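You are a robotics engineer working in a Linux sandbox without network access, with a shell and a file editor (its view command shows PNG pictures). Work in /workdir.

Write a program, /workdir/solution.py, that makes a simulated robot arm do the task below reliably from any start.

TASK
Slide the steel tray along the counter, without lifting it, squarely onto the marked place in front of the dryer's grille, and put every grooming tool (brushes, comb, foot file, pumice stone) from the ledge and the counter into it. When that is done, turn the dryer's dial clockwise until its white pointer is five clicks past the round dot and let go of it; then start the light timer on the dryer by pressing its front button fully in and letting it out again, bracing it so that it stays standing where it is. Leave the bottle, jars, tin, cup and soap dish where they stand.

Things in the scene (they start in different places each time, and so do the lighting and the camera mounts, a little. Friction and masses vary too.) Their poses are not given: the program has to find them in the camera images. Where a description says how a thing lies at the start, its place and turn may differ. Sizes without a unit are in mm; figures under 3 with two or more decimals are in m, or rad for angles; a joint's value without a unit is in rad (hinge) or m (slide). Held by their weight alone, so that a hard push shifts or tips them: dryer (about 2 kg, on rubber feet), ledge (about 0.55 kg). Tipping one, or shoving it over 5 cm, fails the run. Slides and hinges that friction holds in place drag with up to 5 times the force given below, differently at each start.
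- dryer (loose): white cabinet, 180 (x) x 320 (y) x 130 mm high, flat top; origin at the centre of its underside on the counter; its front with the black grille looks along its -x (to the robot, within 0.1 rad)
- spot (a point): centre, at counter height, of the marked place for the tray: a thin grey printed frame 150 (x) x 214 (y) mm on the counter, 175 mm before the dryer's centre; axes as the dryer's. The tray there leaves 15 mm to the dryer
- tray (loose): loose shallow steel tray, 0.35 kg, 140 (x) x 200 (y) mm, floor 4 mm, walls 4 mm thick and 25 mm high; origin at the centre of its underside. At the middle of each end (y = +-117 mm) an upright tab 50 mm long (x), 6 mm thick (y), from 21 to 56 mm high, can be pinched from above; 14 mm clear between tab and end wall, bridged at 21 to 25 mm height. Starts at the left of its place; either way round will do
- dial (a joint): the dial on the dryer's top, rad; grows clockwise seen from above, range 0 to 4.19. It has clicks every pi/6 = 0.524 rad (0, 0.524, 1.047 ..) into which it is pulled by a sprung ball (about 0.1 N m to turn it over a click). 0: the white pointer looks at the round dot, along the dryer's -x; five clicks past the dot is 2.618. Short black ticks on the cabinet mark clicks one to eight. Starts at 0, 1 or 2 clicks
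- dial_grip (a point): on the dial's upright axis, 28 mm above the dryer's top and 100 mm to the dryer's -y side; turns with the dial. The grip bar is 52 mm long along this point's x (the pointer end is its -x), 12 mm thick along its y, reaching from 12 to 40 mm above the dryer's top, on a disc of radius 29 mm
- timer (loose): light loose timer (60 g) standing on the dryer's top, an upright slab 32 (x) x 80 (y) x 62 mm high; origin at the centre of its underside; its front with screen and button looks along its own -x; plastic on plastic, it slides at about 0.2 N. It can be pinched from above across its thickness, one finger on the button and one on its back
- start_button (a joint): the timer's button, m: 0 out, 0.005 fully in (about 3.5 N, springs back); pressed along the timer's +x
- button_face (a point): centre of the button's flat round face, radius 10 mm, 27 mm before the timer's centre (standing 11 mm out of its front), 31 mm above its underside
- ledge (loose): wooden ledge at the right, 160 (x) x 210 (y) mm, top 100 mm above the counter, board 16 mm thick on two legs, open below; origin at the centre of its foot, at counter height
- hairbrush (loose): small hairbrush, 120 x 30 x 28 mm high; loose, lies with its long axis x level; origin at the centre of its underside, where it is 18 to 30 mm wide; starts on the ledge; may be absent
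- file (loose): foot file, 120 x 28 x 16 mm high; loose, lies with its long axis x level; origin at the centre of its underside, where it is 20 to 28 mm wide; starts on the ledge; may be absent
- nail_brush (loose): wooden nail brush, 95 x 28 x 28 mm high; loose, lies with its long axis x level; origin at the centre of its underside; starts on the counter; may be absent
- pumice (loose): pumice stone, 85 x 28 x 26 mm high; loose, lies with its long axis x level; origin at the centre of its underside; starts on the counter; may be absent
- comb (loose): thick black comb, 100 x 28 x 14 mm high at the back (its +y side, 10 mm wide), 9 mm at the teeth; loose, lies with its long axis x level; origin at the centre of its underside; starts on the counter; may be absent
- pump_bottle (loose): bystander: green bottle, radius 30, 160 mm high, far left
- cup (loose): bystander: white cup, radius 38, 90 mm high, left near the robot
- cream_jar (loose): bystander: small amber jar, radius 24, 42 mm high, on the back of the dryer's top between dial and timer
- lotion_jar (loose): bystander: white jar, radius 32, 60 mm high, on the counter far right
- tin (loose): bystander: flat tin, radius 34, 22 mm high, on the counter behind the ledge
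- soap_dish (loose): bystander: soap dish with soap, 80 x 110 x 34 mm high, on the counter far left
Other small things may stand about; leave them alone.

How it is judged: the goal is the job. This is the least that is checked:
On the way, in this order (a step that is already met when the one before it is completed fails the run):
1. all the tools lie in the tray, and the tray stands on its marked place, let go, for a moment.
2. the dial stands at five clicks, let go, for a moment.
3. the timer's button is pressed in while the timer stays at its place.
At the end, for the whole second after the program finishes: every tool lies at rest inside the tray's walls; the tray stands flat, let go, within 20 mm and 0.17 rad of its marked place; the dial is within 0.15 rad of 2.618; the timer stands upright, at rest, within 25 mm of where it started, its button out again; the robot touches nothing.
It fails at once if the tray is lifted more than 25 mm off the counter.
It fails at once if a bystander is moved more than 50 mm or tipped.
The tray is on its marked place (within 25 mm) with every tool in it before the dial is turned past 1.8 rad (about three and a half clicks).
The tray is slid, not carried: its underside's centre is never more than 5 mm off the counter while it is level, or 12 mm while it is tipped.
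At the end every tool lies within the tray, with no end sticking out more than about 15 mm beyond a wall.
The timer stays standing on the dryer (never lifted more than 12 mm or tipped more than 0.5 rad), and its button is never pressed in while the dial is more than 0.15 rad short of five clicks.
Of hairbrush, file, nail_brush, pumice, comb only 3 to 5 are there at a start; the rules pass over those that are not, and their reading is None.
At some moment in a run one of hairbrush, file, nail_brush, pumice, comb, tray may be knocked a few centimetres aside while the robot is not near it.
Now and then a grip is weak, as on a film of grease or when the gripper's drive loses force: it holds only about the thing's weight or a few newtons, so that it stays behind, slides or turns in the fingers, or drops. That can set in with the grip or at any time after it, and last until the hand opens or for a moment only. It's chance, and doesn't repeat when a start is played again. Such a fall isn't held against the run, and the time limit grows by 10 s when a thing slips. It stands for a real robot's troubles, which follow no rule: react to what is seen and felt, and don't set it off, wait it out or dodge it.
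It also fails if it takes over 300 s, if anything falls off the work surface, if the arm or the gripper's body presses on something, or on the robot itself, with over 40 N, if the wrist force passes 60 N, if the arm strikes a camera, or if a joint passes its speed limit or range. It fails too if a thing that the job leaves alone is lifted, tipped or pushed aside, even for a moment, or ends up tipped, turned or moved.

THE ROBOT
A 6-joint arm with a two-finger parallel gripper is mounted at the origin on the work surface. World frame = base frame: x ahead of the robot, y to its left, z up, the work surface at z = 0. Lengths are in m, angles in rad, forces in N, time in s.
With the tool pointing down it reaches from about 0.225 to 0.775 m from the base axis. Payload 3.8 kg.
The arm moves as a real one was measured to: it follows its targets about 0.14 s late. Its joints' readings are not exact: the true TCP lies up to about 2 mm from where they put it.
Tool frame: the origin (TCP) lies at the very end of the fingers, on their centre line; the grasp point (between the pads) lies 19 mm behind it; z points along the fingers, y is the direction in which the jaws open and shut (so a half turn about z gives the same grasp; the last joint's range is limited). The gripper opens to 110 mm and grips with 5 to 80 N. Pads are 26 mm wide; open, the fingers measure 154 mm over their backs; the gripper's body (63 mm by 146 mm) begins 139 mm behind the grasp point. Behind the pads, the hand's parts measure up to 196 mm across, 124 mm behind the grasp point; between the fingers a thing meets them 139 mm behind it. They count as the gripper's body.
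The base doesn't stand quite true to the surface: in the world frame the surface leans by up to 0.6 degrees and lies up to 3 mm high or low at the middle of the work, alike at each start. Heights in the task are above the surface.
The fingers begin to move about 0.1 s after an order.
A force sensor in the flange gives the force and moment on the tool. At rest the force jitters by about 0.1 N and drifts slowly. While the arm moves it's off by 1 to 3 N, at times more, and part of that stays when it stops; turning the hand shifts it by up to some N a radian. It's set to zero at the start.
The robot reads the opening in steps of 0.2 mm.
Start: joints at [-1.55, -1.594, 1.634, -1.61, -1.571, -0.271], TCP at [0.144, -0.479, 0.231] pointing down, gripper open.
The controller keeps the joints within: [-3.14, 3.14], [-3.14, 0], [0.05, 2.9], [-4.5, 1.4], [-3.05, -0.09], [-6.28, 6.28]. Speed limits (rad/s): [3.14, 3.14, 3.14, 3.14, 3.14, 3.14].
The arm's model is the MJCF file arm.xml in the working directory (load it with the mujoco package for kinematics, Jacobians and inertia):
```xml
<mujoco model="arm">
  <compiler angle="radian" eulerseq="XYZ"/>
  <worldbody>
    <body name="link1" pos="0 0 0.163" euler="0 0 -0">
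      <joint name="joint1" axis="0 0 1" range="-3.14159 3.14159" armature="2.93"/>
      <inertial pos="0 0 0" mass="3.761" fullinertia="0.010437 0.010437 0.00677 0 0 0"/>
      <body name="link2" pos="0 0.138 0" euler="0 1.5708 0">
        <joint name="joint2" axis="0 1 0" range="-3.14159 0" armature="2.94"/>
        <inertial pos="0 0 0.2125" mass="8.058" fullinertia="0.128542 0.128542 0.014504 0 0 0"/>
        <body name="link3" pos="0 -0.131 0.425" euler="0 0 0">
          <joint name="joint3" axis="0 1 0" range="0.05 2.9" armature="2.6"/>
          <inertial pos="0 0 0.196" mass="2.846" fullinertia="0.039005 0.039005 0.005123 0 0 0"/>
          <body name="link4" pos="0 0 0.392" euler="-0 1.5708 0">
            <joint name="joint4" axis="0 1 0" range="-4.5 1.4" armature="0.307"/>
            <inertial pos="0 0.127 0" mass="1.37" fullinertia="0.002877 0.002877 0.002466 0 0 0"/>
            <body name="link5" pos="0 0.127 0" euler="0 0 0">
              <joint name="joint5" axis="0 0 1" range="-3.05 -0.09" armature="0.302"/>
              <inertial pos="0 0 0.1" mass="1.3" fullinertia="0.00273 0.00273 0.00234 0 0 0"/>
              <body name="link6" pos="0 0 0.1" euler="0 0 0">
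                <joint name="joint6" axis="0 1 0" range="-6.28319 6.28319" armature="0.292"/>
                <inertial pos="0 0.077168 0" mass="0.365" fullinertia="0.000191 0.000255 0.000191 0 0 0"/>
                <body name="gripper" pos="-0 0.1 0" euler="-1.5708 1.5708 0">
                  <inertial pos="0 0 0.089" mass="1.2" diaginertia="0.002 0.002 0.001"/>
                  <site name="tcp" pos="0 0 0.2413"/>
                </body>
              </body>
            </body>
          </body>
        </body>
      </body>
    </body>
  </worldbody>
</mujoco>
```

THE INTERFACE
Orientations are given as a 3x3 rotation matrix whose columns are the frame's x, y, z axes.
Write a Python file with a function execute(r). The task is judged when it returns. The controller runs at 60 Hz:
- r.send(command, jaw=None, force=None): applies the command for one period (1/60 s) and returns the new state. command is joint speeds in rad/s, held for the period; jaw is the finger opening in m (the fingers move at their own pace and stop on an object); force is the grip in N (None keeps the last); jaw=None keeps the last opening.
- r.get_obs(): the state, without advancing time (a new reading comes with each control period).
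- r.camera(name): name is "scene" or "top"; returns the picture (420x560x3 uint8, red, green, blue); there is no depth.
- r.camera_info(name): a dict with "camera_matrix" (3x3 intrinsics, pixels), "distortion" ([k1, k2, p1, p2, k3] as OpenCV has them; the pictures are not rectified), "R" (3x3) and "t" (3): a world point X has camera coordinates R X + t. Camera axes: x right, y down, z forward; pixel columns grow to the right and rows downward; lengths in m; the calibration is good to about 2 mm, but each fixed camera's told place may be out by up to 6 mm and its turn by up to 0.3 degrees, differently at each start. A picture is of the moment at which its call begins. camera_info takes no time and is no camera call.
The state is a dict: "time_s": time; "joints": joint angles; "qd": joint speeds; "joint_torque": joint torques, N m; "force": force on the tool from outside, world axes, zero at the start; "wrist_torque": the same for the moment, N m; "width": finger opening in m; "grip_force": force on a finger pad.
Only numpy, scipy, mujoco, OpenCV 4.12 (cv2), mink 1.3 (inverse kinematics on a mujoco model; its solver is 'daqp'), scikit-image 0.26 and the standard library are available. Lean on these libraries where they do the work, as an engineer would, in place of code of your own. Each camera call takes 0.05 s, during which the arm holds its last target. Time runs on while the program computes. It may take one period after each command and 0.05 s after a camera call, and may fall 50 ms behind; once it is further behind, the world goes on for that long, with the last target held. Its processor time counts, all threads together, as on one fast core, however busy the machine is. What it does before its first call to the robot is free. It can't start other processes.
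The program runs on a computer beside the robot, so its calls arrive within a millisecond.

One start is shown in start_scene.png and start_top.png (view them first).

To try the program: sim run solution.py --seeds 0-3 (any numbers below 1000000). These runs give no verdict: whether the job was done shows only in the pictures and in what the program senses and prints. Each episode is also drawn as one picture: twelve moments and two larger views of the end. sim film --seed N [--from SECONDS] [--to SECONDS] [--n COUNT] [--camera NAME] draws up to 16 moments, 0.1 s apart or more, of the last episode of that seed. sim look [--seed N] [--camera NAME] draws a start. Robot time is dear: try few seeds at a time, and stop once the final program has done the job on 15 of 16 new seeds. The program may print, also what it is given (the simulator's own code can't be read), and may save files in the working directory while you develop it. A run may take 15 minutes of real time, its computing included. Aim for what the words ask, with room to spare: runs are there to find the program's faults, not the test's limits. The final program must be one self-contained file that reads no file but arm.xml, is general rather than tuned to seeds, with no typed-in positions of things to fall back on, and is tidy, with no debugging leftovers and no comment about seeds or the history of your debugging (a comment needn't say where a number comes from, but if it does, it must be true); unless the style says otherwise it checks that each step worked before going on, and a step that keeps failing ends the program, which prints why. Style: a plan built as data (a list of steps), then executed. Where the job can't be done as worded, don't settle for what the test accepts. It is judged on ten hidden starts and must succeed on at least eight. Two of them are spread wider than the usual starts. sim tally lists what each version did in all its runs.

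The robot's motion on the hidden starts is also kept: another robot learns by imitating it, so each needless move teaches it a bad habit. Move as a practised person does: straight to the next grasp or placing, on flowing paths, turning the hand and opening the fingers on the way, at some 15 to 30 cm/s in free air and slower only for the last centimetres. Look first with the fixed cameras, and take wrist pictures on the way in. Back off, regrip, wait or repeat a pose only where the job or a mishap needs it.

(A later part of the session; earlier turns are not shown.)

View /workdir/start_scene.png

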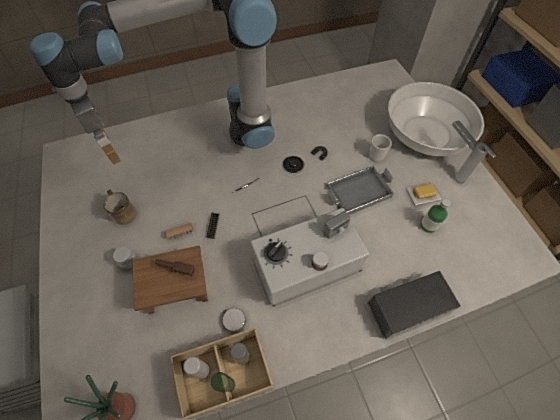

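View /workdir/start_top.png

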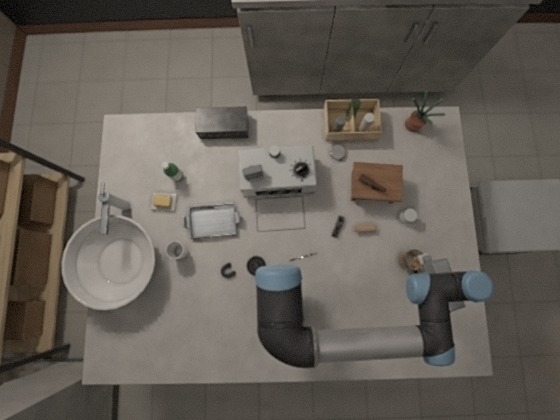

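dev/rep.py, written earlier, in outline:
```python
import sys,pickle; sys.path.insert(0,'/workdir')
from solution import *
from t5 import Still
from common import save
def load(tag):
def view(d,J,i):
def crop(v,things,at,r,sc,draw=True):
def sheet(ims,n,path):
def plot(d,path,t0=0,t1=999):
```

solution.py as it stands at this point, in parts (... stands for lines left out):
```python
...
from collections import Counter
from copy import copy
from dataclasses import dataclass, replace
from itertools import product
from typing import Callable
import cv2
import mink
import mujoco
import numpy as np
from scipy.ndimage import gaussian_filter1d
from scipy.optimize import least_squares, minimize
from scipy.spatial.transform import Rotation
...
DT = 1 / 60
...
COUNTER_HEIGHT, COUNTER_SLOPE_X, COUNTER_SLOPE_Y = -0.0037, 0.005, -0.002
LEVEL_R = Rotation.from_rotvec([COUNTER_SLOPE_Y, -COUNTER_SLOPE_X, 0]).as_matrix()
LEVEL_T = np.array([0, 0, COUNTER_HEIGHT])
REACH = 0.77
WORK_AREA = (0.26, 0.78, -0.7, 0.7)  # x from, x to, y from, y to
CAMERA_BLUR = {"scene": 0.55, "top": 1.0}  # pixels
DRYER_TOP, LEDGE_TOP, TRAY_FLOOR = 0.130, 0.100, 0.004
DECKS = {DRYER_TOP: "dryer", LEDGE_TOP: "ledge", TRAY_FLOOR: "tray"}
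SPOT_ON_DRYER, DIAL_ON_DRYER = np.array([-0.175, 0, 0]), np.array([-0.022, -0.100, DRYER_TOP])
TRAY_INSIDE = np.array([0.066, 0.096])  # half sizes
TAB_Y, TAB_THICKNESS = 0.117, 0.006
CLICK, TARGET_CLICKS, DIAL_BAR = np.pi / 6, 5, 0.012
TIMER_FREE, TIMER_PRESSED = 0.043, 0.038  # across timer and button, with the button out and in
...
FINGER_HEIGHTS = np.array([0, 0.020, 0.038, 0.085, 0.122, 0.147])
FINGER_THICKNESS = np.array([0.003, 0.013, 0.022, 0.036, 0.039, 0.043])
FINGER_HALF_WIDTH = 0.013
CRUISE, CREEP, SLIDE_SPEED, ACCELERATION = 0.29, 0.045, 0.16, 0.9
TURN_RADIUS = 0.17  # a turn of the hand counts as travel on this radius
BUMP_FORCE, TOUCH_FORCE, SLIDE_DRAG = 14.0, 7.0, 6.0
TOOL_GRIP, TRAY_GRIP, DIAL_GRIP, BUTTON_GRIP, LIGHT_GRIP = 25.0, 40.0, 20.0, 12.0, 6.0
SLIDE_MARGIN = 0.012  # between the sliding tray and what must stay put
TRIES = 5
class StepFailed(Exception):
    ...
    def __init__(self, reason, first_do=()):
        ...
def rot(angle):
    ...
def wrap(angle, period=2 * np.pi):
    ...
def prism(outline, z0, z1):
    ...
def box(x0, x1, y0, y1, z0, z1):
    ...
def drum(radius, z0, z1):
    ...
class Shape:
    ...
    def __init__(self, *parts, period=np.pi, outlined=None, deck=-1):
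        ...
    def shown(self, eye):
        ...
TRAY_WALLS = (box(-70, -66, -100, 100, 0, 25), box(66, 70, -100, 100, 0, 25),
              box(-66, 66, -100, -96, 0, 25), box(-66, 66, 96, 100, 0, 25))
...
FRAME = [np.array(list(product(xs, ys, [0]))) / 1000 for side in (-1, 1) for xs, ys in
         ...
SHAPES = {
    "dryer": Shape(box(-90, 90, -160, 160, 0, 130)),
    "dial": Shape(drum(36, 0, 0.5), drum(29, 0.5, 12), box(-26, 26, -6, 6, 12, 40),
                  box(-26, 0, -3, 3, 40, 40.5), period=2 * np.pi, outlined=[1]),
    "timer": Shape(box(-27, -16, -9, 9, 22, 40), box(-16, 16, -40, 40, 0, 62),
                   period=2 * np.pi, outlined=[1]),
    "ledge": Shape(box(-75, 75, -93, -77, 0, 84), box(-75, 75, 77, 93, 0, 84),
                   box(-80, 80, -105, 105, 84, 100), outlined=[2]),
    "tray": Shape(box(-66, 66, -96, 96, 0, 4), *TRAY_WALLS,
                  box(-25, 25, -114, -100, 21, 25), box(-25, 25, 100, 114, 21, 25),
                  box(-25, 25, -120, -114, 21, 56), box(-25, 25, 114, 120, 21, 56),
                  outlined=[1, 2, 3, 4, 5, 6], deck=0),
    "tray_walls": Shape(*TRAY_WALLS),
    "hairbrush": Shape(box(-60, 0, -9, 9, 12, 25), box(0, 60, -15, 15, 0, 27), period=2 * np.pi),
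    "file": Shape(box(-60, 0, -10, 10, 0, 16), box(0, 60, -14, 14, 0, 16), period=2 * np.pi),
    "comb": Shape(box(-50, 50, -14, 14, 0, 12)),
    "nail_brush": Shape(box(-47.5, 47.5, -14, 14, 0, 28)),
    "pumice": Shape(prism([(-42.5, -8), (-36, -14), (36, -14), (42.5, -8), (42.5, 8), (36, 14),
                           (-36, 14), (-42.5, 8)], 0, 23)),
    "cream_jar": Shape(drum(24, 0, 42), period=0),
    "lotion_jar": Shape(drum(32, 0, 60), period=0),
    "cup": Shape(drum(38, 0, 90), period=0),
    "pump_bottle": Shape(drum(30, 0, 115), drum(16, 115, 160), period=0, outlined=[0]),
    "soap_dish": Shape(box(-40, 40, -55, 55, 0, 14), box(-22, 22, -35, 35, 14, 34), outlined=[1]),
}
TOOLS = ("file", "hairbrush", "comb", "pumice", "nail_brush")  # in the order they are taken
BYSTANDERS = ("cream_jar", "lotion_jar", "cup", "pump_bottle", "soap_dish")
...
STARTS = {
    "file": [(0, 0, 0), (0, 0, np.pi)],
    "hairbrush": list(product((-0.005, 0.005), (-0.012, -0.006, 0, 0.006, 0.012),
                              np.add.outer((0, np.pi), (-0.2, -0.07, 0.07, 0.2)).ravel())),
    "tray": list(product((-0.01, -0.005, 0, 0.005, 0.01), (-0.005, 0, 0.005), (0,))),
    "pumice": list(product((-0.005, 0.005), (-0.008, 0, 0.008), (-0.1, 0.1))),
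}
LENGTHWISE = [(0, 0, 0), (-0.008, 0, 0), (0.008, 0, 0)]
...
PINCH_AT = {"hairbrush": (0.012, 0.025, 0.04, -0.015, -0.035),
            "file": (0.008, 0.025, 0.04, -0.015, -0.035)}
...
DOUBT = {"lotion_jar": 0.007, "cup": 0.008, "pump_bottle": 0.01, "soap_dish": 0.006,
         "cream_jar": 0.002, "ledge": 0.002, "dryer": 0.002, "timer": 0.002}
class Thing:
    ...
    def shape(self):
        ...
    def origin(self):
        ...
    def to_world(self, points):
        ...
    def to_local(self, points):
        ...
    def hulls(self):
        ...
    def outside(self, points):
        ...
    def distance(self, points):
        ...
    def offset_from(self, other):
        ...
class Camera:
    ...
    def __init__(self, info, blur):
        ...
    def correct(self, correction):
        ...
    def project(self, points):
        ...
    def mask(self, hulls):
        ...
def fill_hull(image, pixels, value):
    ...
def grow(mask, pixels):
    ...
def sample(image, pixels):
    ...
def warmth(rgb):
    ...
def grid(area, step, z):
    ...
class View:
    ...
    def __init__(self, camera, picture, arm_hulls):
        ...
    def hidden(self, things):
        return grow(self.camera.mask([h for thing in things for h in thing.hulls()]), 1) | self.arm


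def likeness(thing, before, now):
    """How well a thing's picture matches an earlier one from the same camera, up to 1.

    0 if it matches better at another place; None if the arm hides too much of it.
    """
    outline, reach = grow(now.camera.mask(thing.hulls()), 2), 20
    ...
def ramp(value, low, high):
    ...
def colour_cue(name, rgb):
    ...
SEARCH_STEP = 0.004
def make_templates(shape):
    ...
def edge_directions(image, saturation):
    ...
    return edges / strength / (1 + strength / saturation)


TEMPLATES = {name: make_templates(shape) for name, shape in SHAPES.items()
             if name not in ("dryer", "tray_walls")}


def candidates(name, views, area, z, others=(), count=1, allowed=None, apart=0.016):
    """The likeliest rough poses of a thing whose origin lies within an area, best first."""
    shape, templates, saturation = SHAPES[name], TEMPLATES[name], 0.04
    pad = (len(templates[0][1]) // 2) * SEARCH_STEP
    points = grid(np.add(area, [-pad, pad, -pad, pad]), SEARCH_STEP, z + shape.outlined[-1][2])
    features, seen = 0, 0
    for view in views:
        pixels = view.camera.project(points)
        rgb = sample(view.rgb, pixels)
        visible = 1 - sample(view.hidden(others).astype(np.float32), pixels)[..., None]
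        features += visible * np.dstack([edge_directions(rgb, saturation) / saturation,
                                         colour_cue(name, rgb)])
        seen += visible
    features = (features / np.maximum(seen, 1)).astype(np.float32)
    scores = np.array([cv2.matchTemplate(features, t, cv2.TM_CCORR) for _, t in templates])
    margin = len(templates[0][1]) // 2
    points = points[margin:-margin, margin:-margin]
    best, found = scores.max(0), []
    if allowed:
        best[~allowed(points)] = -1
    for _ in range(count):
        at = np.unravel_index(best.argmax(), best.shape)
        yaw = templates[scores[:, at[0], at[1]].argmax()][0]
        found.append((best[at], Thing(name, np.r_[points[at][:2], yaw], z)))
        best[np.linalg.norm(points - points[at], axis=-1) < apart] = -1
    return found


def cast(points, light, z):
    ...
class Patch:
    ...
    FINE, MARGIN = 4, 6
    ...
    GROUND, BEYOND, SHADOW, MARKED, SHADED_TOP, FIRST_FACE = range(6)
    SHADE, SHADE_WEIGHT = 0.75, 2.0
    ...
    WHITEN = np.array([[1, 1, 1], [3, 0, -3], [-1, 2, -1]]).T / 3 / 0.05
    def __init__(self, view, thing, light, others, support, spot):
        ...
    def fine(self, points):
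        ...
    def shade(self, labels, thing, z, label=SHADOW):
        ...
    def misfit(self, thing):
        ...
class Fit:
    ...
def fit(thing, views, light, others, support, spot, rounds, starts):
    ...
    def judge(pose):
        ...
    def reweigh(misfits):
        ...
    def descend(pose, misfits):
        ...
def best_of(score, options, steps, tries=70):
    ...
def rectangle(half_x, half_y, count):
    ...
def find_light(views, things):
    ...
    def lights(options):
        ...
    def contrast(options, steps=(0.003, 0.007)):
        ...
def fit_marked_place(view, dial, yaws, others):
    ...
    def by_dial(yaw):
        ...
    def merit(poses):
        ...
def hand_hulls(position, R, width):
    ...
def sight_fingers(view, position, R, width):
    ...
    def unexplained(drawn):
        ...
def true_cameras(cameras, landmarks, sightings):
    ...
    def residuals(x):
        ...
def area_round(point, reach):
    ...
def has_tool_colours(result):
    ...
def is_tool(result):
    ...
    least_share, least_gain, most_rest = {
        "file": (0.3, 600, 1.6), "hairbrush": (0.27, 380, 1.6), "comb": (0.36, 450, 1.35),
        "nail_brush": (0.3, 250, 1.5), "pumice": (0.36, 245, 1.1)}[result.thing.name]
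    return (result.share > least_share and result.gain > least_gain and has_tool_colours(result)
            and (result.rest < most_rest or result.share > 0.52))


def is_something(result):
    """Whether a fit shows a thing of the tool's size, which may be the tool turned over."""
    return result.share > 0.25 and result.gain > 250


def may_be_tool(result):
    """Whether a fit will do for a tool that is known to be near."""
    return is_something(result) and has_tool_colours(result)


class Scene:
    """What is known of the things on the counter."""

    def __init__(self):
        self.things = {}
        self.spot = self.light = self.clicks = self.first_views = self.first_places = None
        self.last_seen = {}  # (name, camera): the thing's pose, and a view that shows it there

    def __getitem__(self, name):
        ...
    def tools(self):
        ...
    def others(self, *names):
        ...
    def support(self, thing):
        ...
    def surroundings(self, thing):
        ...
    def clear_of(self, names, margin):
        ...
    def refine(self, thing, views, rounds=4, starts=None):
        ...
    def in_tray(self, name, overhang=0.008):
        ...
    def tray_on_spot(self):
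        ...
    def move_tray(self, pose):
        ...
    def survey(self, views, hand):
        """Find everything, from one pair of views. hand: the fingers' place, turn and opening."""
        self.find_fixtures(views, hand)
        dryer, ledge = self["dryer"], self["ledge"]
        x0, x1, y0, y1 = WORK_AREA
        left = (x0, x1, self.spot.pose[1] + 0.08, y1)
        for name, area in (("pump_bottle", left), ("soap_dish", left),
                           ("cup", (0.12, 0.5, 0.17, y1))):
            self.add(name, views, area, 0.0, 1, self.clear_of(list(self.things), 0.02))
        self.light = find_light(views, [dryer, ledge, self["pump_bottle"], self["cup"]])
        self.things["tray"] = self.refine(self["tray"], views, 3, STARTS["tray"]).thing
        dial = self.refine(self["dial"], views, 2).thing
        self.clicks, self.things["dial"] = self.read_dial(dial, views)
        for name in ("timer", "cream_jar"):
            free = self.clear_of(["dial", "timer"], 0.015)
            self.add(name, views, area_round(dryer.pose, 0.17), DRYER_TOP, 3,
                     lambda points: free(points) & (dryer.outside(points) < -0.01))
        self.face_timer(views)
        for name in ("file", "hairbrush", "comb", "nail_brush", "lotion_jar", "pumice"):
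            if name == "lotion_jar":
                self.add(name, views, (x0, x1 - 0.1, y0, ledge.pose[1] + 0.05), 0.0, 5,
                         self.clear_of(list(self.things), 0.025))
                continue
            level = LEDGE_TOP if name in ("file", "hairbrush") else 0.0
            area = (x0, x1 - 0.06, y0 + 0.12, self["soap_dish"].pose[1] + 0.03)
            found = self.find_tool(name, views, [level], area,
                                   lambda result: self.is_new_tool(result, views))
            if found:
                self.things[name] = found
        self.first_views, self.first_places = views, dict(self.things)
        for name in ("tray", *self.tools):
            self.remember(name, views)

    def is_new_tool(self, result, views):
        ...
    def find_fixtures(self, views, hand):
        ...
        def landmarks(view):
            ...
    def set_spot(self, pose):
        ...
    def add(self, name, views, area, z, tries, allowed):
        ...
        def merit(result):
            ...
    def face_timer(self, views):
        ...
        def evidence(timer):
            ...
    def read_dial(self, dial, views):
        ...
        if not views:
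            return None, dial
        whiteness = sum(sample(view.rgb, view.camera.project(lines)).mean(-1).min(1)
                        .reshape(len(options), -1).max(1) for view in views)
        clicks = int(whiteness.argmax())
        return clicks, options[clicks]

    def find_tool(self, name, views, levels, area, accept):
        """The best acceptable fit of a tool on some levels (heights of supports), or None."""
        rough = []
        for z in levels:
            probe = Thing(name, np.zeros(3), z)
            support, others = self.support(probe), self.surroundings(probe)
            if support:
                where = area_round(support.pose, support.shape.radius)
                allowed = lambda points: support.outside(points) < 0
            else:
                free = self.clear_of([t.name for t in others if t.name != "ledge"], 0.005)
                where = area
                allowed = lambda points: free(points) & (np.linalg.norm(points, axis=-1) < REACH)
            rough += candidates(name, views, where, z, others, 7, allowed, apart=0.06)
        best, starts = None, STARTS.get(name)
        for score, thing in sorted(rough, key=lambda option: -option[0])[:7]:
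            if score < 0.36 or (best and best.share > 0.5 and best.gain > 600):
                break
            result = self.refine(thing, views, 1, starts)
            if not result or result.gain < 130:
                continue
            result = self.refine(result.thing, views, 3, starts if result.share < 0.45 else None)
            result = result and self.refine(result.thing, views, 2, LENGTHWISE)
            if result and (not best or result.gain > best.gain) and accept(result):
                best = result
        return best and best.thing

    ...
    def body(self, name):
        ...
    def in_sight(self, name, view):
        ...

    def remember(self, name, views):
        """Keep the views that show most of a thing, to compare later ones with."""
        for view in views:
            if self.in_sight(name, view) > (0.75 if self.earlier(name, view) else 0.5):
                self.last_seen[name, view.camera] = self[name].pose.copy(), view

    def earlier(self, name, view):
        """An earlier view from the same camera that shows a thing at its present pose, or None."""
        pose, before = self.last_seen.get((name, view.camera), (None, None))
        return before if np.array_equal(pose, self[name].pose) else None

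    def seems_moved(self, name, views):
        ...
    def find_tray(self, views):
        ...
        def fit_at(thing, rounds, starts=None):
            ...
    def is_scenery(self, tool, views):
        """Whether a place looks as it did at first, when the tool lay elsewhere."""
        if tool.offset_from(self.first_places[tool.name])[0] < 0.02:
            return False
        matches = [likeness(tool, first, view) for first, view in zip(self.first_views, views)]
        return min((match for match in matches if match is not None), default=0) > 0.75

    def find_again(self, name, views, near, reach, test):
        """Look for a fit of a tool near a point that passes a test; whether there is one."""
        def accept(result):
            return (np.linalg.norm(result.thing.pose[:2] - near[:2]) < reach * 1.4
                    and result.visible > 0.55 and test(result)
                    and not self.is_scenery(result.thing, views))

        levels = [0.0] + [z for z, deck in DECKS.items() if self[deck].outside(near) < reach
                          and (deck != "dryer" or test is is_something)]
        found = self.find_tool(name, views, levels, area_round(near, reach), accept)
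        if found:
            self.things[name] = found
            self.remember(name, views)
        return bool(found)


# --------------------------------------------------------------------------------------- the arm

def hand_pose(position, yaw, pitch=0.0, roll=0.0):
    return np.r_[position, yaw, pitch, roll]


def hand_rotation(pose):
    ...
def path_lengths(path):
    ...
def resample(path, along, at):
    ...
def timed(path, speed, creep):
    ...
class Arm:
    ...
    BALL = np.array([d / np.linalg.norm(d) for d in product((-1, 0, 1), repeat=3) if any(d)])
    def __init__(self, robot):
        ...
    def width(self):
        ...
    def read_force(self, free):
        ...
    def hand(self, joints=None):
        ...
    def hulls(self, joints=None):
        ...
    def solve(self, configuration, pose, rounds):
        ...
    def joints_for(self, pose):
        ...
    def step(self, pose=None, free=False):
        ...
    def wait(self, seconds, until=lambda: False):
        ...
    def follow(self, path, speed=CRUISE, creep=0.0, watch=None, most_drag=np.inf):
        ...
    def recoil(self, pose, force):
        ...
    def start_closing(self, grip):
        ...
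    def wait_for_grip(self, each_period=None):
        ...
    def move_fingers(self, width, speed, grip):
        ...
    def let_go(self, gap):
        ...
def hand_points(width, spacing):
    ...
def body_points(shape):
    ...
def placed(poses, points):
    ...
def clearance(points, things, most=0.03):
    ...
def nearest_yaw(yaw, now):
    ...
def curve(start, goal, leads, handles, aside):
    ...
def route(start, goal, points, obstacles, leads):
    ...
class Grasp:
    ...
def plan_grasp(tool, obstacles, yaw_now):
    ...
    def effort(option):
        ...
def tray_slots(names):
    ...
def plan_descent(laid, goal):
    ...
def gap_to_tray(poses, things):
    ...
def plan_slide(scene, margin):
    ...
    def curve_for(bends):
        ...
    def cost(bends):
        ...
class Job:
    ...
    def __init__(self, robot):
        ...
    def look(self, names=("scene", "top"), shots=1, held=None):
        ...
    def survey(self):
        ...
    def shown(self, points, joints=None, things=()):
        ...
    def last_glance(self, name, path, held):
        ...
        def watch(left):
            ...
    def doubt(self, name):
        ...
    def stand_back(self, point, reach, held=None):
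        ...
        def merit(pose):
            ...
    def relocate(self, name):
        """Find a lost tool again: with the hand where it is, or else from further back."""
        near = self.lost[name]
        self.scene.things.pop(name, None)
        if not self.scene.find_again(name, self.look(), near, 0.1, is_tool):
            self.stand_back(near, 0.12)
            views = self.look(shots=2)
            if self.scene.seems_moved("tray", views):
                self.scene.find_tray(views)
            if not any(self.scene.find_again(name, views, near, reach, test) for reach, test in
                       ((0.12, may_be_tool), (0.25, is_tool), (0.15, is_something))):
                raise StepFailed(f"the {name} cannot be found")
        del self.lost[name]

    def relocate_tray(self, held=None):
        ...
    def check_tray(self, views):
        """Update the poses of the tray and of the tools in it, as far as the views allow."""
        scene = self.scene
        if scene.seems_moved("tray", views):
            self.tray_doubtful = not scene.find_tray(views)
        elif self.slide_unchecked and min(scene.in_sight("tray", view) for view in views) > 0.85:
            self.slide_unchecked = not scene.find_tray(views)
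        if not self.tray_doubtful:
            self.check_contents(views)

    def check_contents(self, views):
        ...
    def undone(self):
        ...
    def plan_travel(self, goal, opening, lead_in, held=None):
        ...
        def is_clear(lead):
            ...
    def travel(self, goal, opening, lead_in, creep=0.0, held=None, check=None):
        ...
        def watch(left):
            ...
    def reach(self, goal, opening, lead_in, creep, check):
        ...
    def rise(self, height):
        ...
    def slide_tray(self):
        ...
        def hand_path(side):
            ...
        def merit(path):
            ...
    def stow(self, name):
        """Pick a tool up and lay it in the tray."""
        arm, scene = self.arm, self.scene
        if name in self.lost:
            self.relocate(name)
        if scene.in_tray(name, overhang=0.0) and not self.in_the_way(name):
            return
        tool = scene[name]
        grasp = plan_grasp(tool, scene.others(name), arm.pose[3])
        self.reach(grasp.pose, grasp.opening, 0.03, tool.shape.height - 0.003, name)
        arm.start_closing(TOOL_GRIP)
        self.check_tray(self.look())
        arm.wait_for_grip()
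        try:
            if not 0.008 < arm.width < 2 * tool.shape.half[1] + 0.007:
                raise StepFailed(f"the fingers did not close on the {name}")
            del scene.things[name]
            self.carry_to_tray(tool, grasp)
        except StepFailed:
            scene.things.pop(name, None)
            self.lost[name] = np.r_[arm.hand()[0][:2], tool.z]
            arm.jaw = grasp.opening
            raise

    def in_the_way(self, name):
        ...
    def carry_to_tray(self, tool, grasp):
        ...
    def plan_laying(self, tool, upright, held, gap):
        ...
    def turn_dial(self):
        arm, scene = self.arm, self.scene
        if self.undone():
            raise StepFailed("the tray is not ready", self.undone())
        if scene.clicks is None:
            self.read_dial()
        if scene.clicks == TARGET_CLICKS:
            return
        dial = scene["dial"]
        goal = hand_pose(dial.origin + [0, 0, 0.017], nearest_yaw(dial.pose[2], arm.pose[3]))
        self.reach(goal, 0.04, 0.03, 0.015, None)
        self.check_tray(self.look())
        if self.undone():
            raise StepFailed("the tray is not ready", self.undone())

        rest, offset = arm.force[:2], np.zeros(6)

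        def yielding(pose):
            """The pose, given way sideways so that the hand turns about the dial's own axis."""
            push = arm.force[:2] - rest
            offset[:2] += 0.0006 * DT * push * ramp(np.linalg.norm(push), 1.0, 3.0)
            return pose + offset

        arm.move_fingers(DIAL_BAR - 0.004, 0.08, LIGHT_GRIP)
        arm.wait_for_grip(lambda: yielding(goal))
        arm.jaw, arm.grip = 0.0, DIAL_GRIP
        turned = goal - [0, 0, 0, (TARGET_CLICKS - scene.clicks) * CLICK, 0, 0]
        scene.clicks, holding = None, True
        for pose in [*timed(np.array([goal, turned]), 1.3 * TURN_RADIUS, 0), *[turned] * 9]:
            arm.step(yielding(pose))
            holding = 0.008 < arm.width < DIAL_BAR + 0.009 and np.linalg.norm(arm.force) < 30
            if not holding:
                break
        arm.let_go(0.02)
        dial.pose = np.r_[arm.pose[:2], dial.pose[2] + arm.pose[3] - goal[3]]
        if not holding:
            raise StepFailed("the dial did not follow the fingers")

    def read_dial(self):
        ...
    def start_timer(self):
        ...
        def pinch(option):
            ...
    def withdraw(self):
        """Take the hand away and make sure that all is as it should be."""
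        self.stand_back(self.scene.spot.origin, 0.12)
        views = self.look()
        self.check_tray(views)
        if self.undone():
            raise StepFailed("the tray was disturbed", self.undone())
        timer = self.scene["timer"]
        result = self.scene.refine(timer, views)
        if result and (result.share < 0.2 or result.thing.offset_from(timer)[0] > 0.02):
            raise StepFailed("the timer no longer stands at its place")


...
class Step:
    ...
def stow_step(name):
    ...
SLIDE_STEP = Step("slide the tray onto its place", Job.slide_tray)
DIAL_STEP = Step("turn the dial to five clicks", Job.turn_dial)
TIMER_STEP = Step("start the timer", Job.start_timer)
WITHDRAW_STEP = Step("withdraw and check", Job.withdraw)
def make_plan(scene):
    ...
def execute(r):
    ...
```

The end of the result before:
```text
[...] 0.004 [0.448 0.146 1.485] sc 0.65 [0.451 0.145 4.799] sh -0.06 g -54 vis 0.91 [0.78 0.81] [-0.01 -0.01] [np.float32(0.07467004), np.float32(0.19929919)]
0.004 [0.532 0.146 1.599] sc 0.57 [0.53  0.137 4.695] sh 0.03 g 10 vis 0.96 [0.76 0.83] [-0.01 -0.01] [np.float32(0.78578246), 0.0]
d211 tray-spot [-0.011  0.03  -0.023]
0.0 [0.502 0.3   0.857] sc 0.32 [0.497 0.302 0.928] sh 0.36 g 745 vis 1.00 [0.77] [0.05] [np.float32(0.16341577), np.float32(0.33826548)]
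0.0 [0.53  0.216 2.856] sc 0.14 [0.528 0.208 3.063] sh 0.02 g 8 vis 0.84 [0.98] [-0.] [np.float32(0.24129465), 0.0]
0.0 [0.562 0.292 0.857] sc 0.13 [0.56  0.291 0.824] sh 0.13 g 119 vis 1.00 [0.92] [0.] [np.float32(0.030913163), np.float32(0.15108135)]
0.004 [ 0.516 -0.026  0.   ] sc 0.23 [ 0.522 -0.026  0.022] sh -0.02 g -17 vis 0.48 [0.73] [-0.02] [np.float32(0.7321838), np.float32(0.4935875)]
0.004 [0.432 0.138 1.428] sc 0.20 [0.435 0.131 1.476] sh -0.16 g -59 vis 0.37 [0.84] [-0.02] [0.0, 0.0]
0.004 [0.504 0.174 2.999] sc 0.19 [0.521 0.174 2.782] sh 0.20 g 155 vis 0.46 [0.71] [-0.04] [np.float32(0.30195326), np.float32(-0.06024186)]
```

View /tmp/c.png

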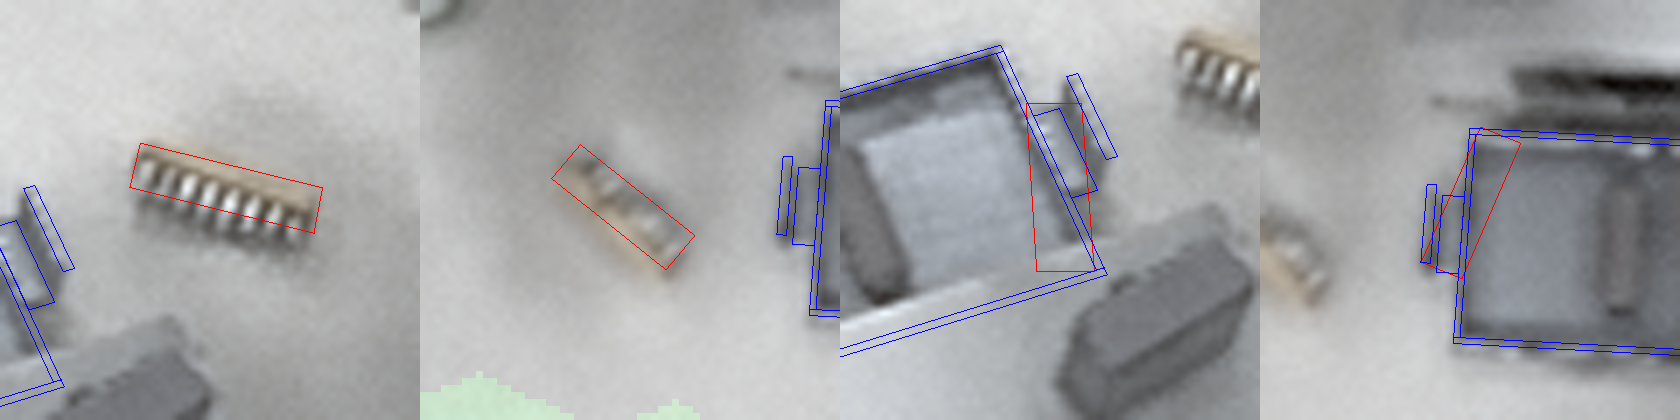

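```bash
cd /workdir/dev && export OPENBLAS_NUM_THREADS=1 OMP_NUM_THREADS=1 PYTHONUNBUFFERED=1 && cat > lost2.py <<'E'
from rep import *
import glob,time
from multiprocessing import Pool
def avg(d,J,i):
    c,o,im=d['P'][i]; J.arm.state=o; return View(J.cameras[c],(im.astype(np.float32)+d['P'][i+1][2])/2,J.arm.hulls())
def search(S,n,V,near):
    for k,(reach,test) in enumerate(((.12,may_be_tool),(.25,is_tool),(.15,is_something))):
        if S.find_again(n,V,near,reach,test): return k
def one(tag):
    d,J=load(tag); S=J.scene; S.first_views=[avg(d,J,0),avg(d,J,2)]; S.first_places={k:Thing(k,p,z) for k,(p,z) in d['calls'][0]['things'].items()}
    J.arm.state=d['endobs']; V=[View(J.cameras[c],d['end'][c].astype(np.float32),J.arm.hulls()) for c in('scene','top')]
    if tag=='d208': S.things['file']=Thing('file',np.array([.513,.069,0]),TRAY_FLOOR)
    if tag=='d211': S.things['nail_brush']=Thing('nail_brush',np.array([.497,.302,.93]))
    out=[]
    for n in S.tools:
        if S[n].z!=TRAY_FLOOR and (tag,n)!=('d211','nail_brush'): continue
        t=S.things.pop(n); t0=time.process_time(); k=search(S,n,V,t.origin+[0,-.03,0])
        if k is None: out.append('%s NOT FOUND'%n)
        else:
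            dd=S[n].offset_from(t); out.append('%s%s k%d %.0f %.2f (%.1fs)'%('BAD ' if dd[0]>.017 or dd[1]>.25 else '',n[:4],k,dd[0]*1000,dd[1],time.process_time()-t0))
        S.things[n]=t
    return tag+'  '+' | '.join(out)
if __name__=='__main__':
    print('\n'.join(Pool(4).map(one,'d208 d211 2993 9470 4623 3473 5460 6010 4347 9569 5907 2541 8228 3229 6659'.split())))
E
cd ..; python dev/lost2.py
```

```text
d208  file NOT FOUND
d211  hair k0 7 0.08 (0.5s) | pumi k0 5 0.01 (0.4s) | nail_brush NOT FOUND
2993  hair k0 1 0.00 (0.5s) | pumi k0 6 0.02 (0.7s) | nail k0 4 0.01 (0.2s)
9470  file NOT FOUND | pumi k0 5 0.03 (0.3s) | nail k0 6 0.01 (0.3s)
4623  BAD file k2 120 1.53 (2.5s) | hair k0 7 0.01 (0.5s) | comb k0 4 0.03 (0.2s)
3473  BAD file k2 176 0.02 (2.6s) | hair k0 6 0.01 (0.5s) | nail k0 3 0.00 (0.2s)
5460  file k0 6 0.00 (0.9s) | hair k2 13 0.20 (3.8s) | comb NOT FOUND | pumice NOT FOUND | nail k0 4 0.03 (0.2s)
6010  hair k0 5 0.03 (0.9s) | comb k0 5 0.04 (0.2s) | pumice NOT FOUND | nail k0 2 0.00 (0.2s)
4347  file k0 2 0.01 (0.4s) | hairbrush NOT FOUND | comb NOT FOUND | pumice NOT FOUND | nail_brush NOT FOUND
9569  file k0 8 0.01 (0.7s) | hairbrush NOT FOUND | comb NOT FOUND | pumi k0 6 0.04 (0.6s) | nail k0 3 0.01 (0.2s)
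5907  hair k0 8 0.00 (0.7s) | pumice NOT FOUND | nail k0 2 0.01 (0.2s)
2541  BAD file k2 24 0.00 (2.9s) | comb k0 3 0.02 (0.2s) | pumice NOT FOUND
8228  file NOT FOUND | hair k0 14 0.09 (0.5s) | comb k0 2 0.02 (0.2s)
3229  file k0 3 0.00 (0.9s) | hairbrush NOT FOUND | comb NOT FOUND | pumice NOT FOUND | nail k0 1 0.02 (0.3s)
6659  hairbrush NOT FOUND | comb NOT FOUND | pumi k0 2 0.05 (0.7s) | nail k0 3 0.01 (0.2s)
```

```bash
cd /workdir && export OPENBLAS_NUM_THREADS=1 OMP_NUM_THREADS=1 PYTHONUNBUFFERED=1 && cat > dev/lost3.py <<'E'
from lost2 import *
def one(tag):
    d,J=load(tag); S=J.scene; out=[]
    J.arm.state=d['endobs']; V=[View(J.cameras[c],d['end'][c].astype(np.float32),J.arm.hulls()) for c in('scene','top')]
    if tag=='d208': S.things['file']=Thing('file',np.array([.513,.069,0]),TRAY_FLOOR)
    for n in S.tools:
        if S[n].z!=TRAY_FLOOR: continue
        r=S.refine(S[n],V,4,STARTS.get(n)); out.append('%s %.2f %4d v%.2f %s'%(n[:4],r.share,r.gain,r.visible,'' if has_tool_colours(r) else 'COL'))
    return tag+'  '+' | '.join(out)
if __name__=='__main__':
    print('\n'.join(Pool(4).map(one,'d208 d211 2993 9470 4623 3473 5460 6010 4347 9569 5907 2541 8228 3229 6659'.split())))
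E
python dev/lost3.py
```

```text
d208  file 0.55  695 v0.72 
d211  hair 0.69 1009 v0.88  | pumi 0.63  635 v1.00 
2993  hair 0.52  706 v0.78  | pumi 0.41  452 v1.00  | nail 0.62 1089 v1.00 
9470  file 0.52  821 v0.91  | pumi 0.53  825 v1.00  | nail 0.56  923 v1.00 
4623  file 0.58  551 v0.89  | hair 0.69  729 v0.89  | comb 0.63  960 v1.00 
3473  file 0.31  306 v0.91  | hair 0.60  835 v0.85  | nail 0.64 1172 v1.00 
5460  file 0.56  509 v0.85  | hair 0.42  306 v0.87 COL | comb 0.42  251 v0.90  | pumi 0.50  223 v0.93  | nail 0.41  357 v0.88 
6010  hair 0.55  538 v0.90  | comb 0.55  660 v1.00  | pumi 0.23  174 v1.00  | nail 0.56  782 v1.00 
4347  file 0.68  658 v0.88  | hair 0.30  134 v0.86  | comb 0.14   44 v0.90  | pumi 0.49  183 v0.93  | nail 0.35  221 v0.89 
9569  file 0.51  449 v0.89  | hair 0.18  101 v0.86  | comb 0.32  105 v0.91  | pumi 0.50  364 v0.96  | nail 0.43  351 v0.90 
5907  hair 0.70 1128 v0.88  | pumi 0.37  260 v1.00  | nail 0.64  780 v1.00 
2541  file 0.48  624 v0.87  | comb 0.42  749 v1.00  | pumi 0.34  513 v1.00 
8228  file 0.38  532 v0.92  | hair 0.67 1073 v0.87  | comb 0.69 1445 v1.00 
3229  file 0.59  499 v0.90  | hair 0.33  149 v0.88  | comb 0.40  167 v1.00  | pumi 0.40  136 v1.00  | nail 0.48  249 v0.90 
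6659  hair 0.30  203 v0.88  | comb 0.41  461 v1.00 COL | pumi 0.37  288 v1.00  | nail 0.44  478 v1.00
```

```bash
cd /workdir/dev && export OPENBLAS_NUM_THREADS=1 OMP_NUM_THREADS=1 PYTHONUNBUFFERED=1 && cp ../solution.py sol_b.py && cat > e22.py <<'E'
from ed import F
f=F()
f.rep('''for h in thing.hulls()]), 1) | self.arm
''','''for h in thing.hulls()]), 1) | self.arm

    def change_from(self, backdrop):
        """How much each pixel differs from an earlier picture, 0 to 1, soft shadows left aside."""
        ratio = cv2.GaussianBlur(np.log((self.rgb + 0.15) / (backdrop + 0.15)), (0, 0), 0.8)
        ratio = np.clip(128 + 200 * ratio, 0, 255).astype(np.uint8)
        sharp = cv2.absdiff(ratio, cv2.medianBlur(ratio, 31)).max(-1)
        return ramp(sharp.astype(np.float32) / 200, 0.03, 0.15)
''')
f.rep('''def candidates(name, views, area, z, others=(), count=1, allowed=None, apart=0.016):
    """The likeliest rough poses of a thing whose origin lies within an area, best first."""
''','''def candidates(name, views, area, z, others=(), count=1, allowed=None, apart=0.016, cues=None):
    """The likeliest rough poses of a thing whose origin lies within an area, best first.

    cues: per view, a picture that is bright where the thing may be; else its colour is the cue.
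    """
''')
f.rep('''        features += visible * np.dstack([edge_directions(rgb, saturation) / saturation,
                                         colour_cue(name, rgb)])
''','''        cue = sample(cues[view], pixels) if cues else colour_cue(name, rgb)
        features += visible * np.dstack([edge_directions(rgb, saturation) / saturation, cue])
''')
f.cut('def is_something(result):','class Scene:','''def may_be_tool(result):
    """Whether a fit will do for a tool that is known to be near."""
    return result.share > 0.25 and result.gain > 250 and has_tool_colours(result)


''')
f.rep('''view that shows it there
''','''view that shows it there
        self.backdrops = {}  # camera: the scene without the arm, as it was at the last grasp
''')
f.rep('''        self.first_views, self.first_places = views, dict(self.things)
''','''        self.first_views, self.first_places = views, dict(self.things)
        self.update_backdrops(views)
''')
f.rep('''    def find_tool(self, name, views, levels, area, accept):''','''    def find_tool(self, name, views, levels, area, accept, cues=None):''')
f.rep('''others, 7, allowed, apart=0.06)''','''others, 7, allowed,
                                0.02 if cues else 0.06, cues)''')
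f.rep('''result.gain < 130:''','''result.gain < (50 if cues else 130):''')
f.rep('''    def earlier(self, name, view):''','''    def update_backdrops(self, views):
        for view in views:
            before = self.backdrops.get(view.camera, view.rgb)
            self.backdrops[view.camera] = np.where(view.arm[..., None], before, view.rgb)

    def earlier(self, name, view):''')
f.cut('    def find_again(self','# --------------------------------------------------------------------------------------- the arm','''    def find_again(self, name, views, near, reach, test, cues=None):
        """Look for a fit of a tool near a point that passes a test; whether there is one."""
        def accept(result):
            return (np.linalg.norm(result.thing.pose[:2] - near[:2]) < reach * 1.4
                    and result.visible > 0.55 and test(result)
                    and not self.is_scenery(result.thing, views))

        levels = [0.0] + [z for z, deck in DECKS.items()
                          if self[deck].outside(near) < reach and (deck != "dryer" or cues)]
        found = self.find_tool(name, views, levels, area_round(near, reach), accept, cues)
        if found:
            self.things[name] = found
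            self.remember(name, views)
        return bool(found)

    def find_by_change(self, name, views, near, reach):
        """Look for a tool that may be turned over or hard to see, where the picture has changed."""
        cues = {view: view.change_from(self.backdrops[view.camera]) for view in views}

        def is_new(result):
            tool = result.thing
            changed = np.concatenate([
                cues[view][view.camera.mask(tool.hulls()) > view.hidden(self.surroundings(tool))]
                for view in views])
            return result.share > 0.18 and result.gain > 90 and changed.mean() > 0.35

        return self.find_again(name, views, near, reach, is_new, cues)


''')
f.rep('''        near = self.lost[name]
        self.scene.things.pop(name, None)
        if not self.scene.find_again(name, self.look(), near, 0.1, is_tool):
''','''        scene, near = self.scene, self.lost[name]
        scene.things.pop(name, None)
        if not scene.find_again(name, self.look(), near, 0.1, is_tool):
''')
f.cut('''            if self.scene.seems_moved("tray", views):
                self.scene.find_tray(views)''','''                raise StepFailed(f"the {name} cannot be found")''','''            if scene.seems_moved("tray", views):
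                scene.find_tray(views)
            if not (scene.find_again(name, views, near, 0.12, may_be_tool)
                    or scene.find_by_change(name, views, near, 0.17)
                    or scene.find_again(name, views, near, 0.25, is_tool)):
''')
f.rep('''        self.check_tray(self.look())
        arm.wait_for_grip()
''','''        views = self.look()
        self.check_tray(views)
        scene.update_backdrops(views)
        arm.wait_for_grip()
''')
f.save()
E
cat ed.py; python e22.py; cat > lost4.py <<'E'
from lost2 import *
def one(tag):
    d,J=load(tag); S=J.scene; S.first_views=[avg(d,J,0),avg(d,J,2)]; S.first_places={k:Thing(k,p,z) for k,(p,z) in d['calls'][0]['things'].items()}
    S.update_backdrops(S.first_views); out=[]; done=set()
    C=[c for c in d['calls'] if c['name']=='tray' and c['nv']==2]
    for c in C:
        V=[view(d,J,i) for i in range(c['pic']-2,c['pic'])] if d['P'][c['pic']-2][0]=='scene' else [avg(d,J,c['pic']-4),avg(d,J,c['pic']-2)]
        S.things={k:Thing(k,p,z) for k,(p,z) in c['things'].items()}
        if tag=='d208' and 21<c['t']: S.things['file']=Thing('file',np.array([.513,.069,0]),TRAY_FLOOR)
        if tag=='d211' and 32<c['t']: S.things['nail_brush']=Thing('nail_brush',np.array([.497,.302,.93]))
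        if min(S.in_sight('tray',v) for v in V)<.7 and any(S[n].z==TRAY_FLOOR and n not in done for n in S.tools): continue
        for n in S.tools:
            if n in done or (S[n].z!=TRAY_FLOOR and not((tag,n)==('d211','nail_brush') and c['t']>32)): continue
            done.add(n); t=S.things.pop(n); near=t.origin+[0,-.03,0]; o=n[:4]
            for how in (lambda:S.find_again(n,V,near,.12,may_be_tool),lambda:S.find_by_change(n,V,near,.17)):
                S.things.pop(n,None); t0=time.process_time()
                if how(): dd=S[n].offset_from(t); o+=' %s%.0f,%.2f'%('BAD' if dd[0]>.015 or dd[1]>.25 else '',dd[0]*1000,dd[1])
                else: o+=' NONE'
            out.append(o); S.things[n]=t
        S.update_backdrops(V)
    return tag+'  '+' | '.join(out)
if __name__=='__main__':
    print('\n'.join(Pool(4).map(one,'d208 d211 2993 9470 4623 3473 5460 6010 4347 9569 5907 2541 8228 3229 6659'.split())))
E
cd ..; python dev/lost4.py
```

```text
class F:
    def __init__(s,p='/workdir/solution.py'): s.p=p; s.s=open(p).read()
    def rep(s,a,b):
        assert s.s.count(a)==1,(s.s.count(a),a); s.s=s.s.replace(a,b)
    def cut(s,a,b,new):
        assert s.s.count(a)==1,(s.s.count(a),a); i=s.s.index(a); j=s.s.index(b,i) if b else len(s.s); s.s=s.s[:i]+new+s.s[j:]
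    def save(s): open(s.p,'w').write(s.s)
d208  file NONE BAD28,0.08
d211  hair 2,0.01 2,0.01 | pumi BAD30,0.03 BAD33,0.18 | nail NONE 1,0.00
2993  hair 7,0.00 7,0.01 | pumi NONE 6,0.02 | nail 3,0.03 3,0.03
9470  file NONE 1,0.03 | pumi 5,0.02 5,0.03 | nail 6,0.01 6,0.01
4623  file NONE 3,0.01 | hair 2,0.03 2,0.03 | comb 4,0.01 4,0.01
3473  file NONE 3,0.03 | hair 6,0.01 7,0.01 | nail 4,0.00 4,0.00
5460  file NONE 2,0.02 | hair NONE 13,0.18 | comb 6,0.01 6,0.01 | pumi NONE 5,0.02 | nail 4,0.04 6,0.08
6010  hair 2,0.03 4,0.02 | comb 4,0.01 4,0.01 | pumi NONE 5,0.00 | nail 2,0.00 2,0.00
4347  file NONE 3,0.01 | hair NONE 4,0.06 | comb 2,0.00 2,0.00 | pumi BAD98,0.62 4,0.04 | nail NONE 3,0.05
9569  file NONE 1,0.00 | hair NONE 3,0.02 | comb 3,0.01 3,0.01 | pumi NONE BAD141,0.42 | nail 3,0.01 3,0.01
5907  hair 5,0.04 5,0.02 | pumi NONE BAD22,0.09 | nail 3,0.01 3,0.01
2541  file NONE 3,0.02 | comb 2,0.03 3,0.02 | pumi NONE 3,0.04
8228  file NONE 5,0.04 | hair 4,0.00 4,0.00 | comb 2,0.02 2,0.02
3229  file NONE 3,0.09 | hair NONE 3,0.03 | comb 3,0.01 3,0.02 | pumi NONE BAD226,1.21 | nail 1,0.02 1,0.03
6659  hair 10,0.09 10,0.10 | comb 3,0.00 4,0.02 | pumi 5,0.06 5,0.06 | nail 3,0.01 2,0.01
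```

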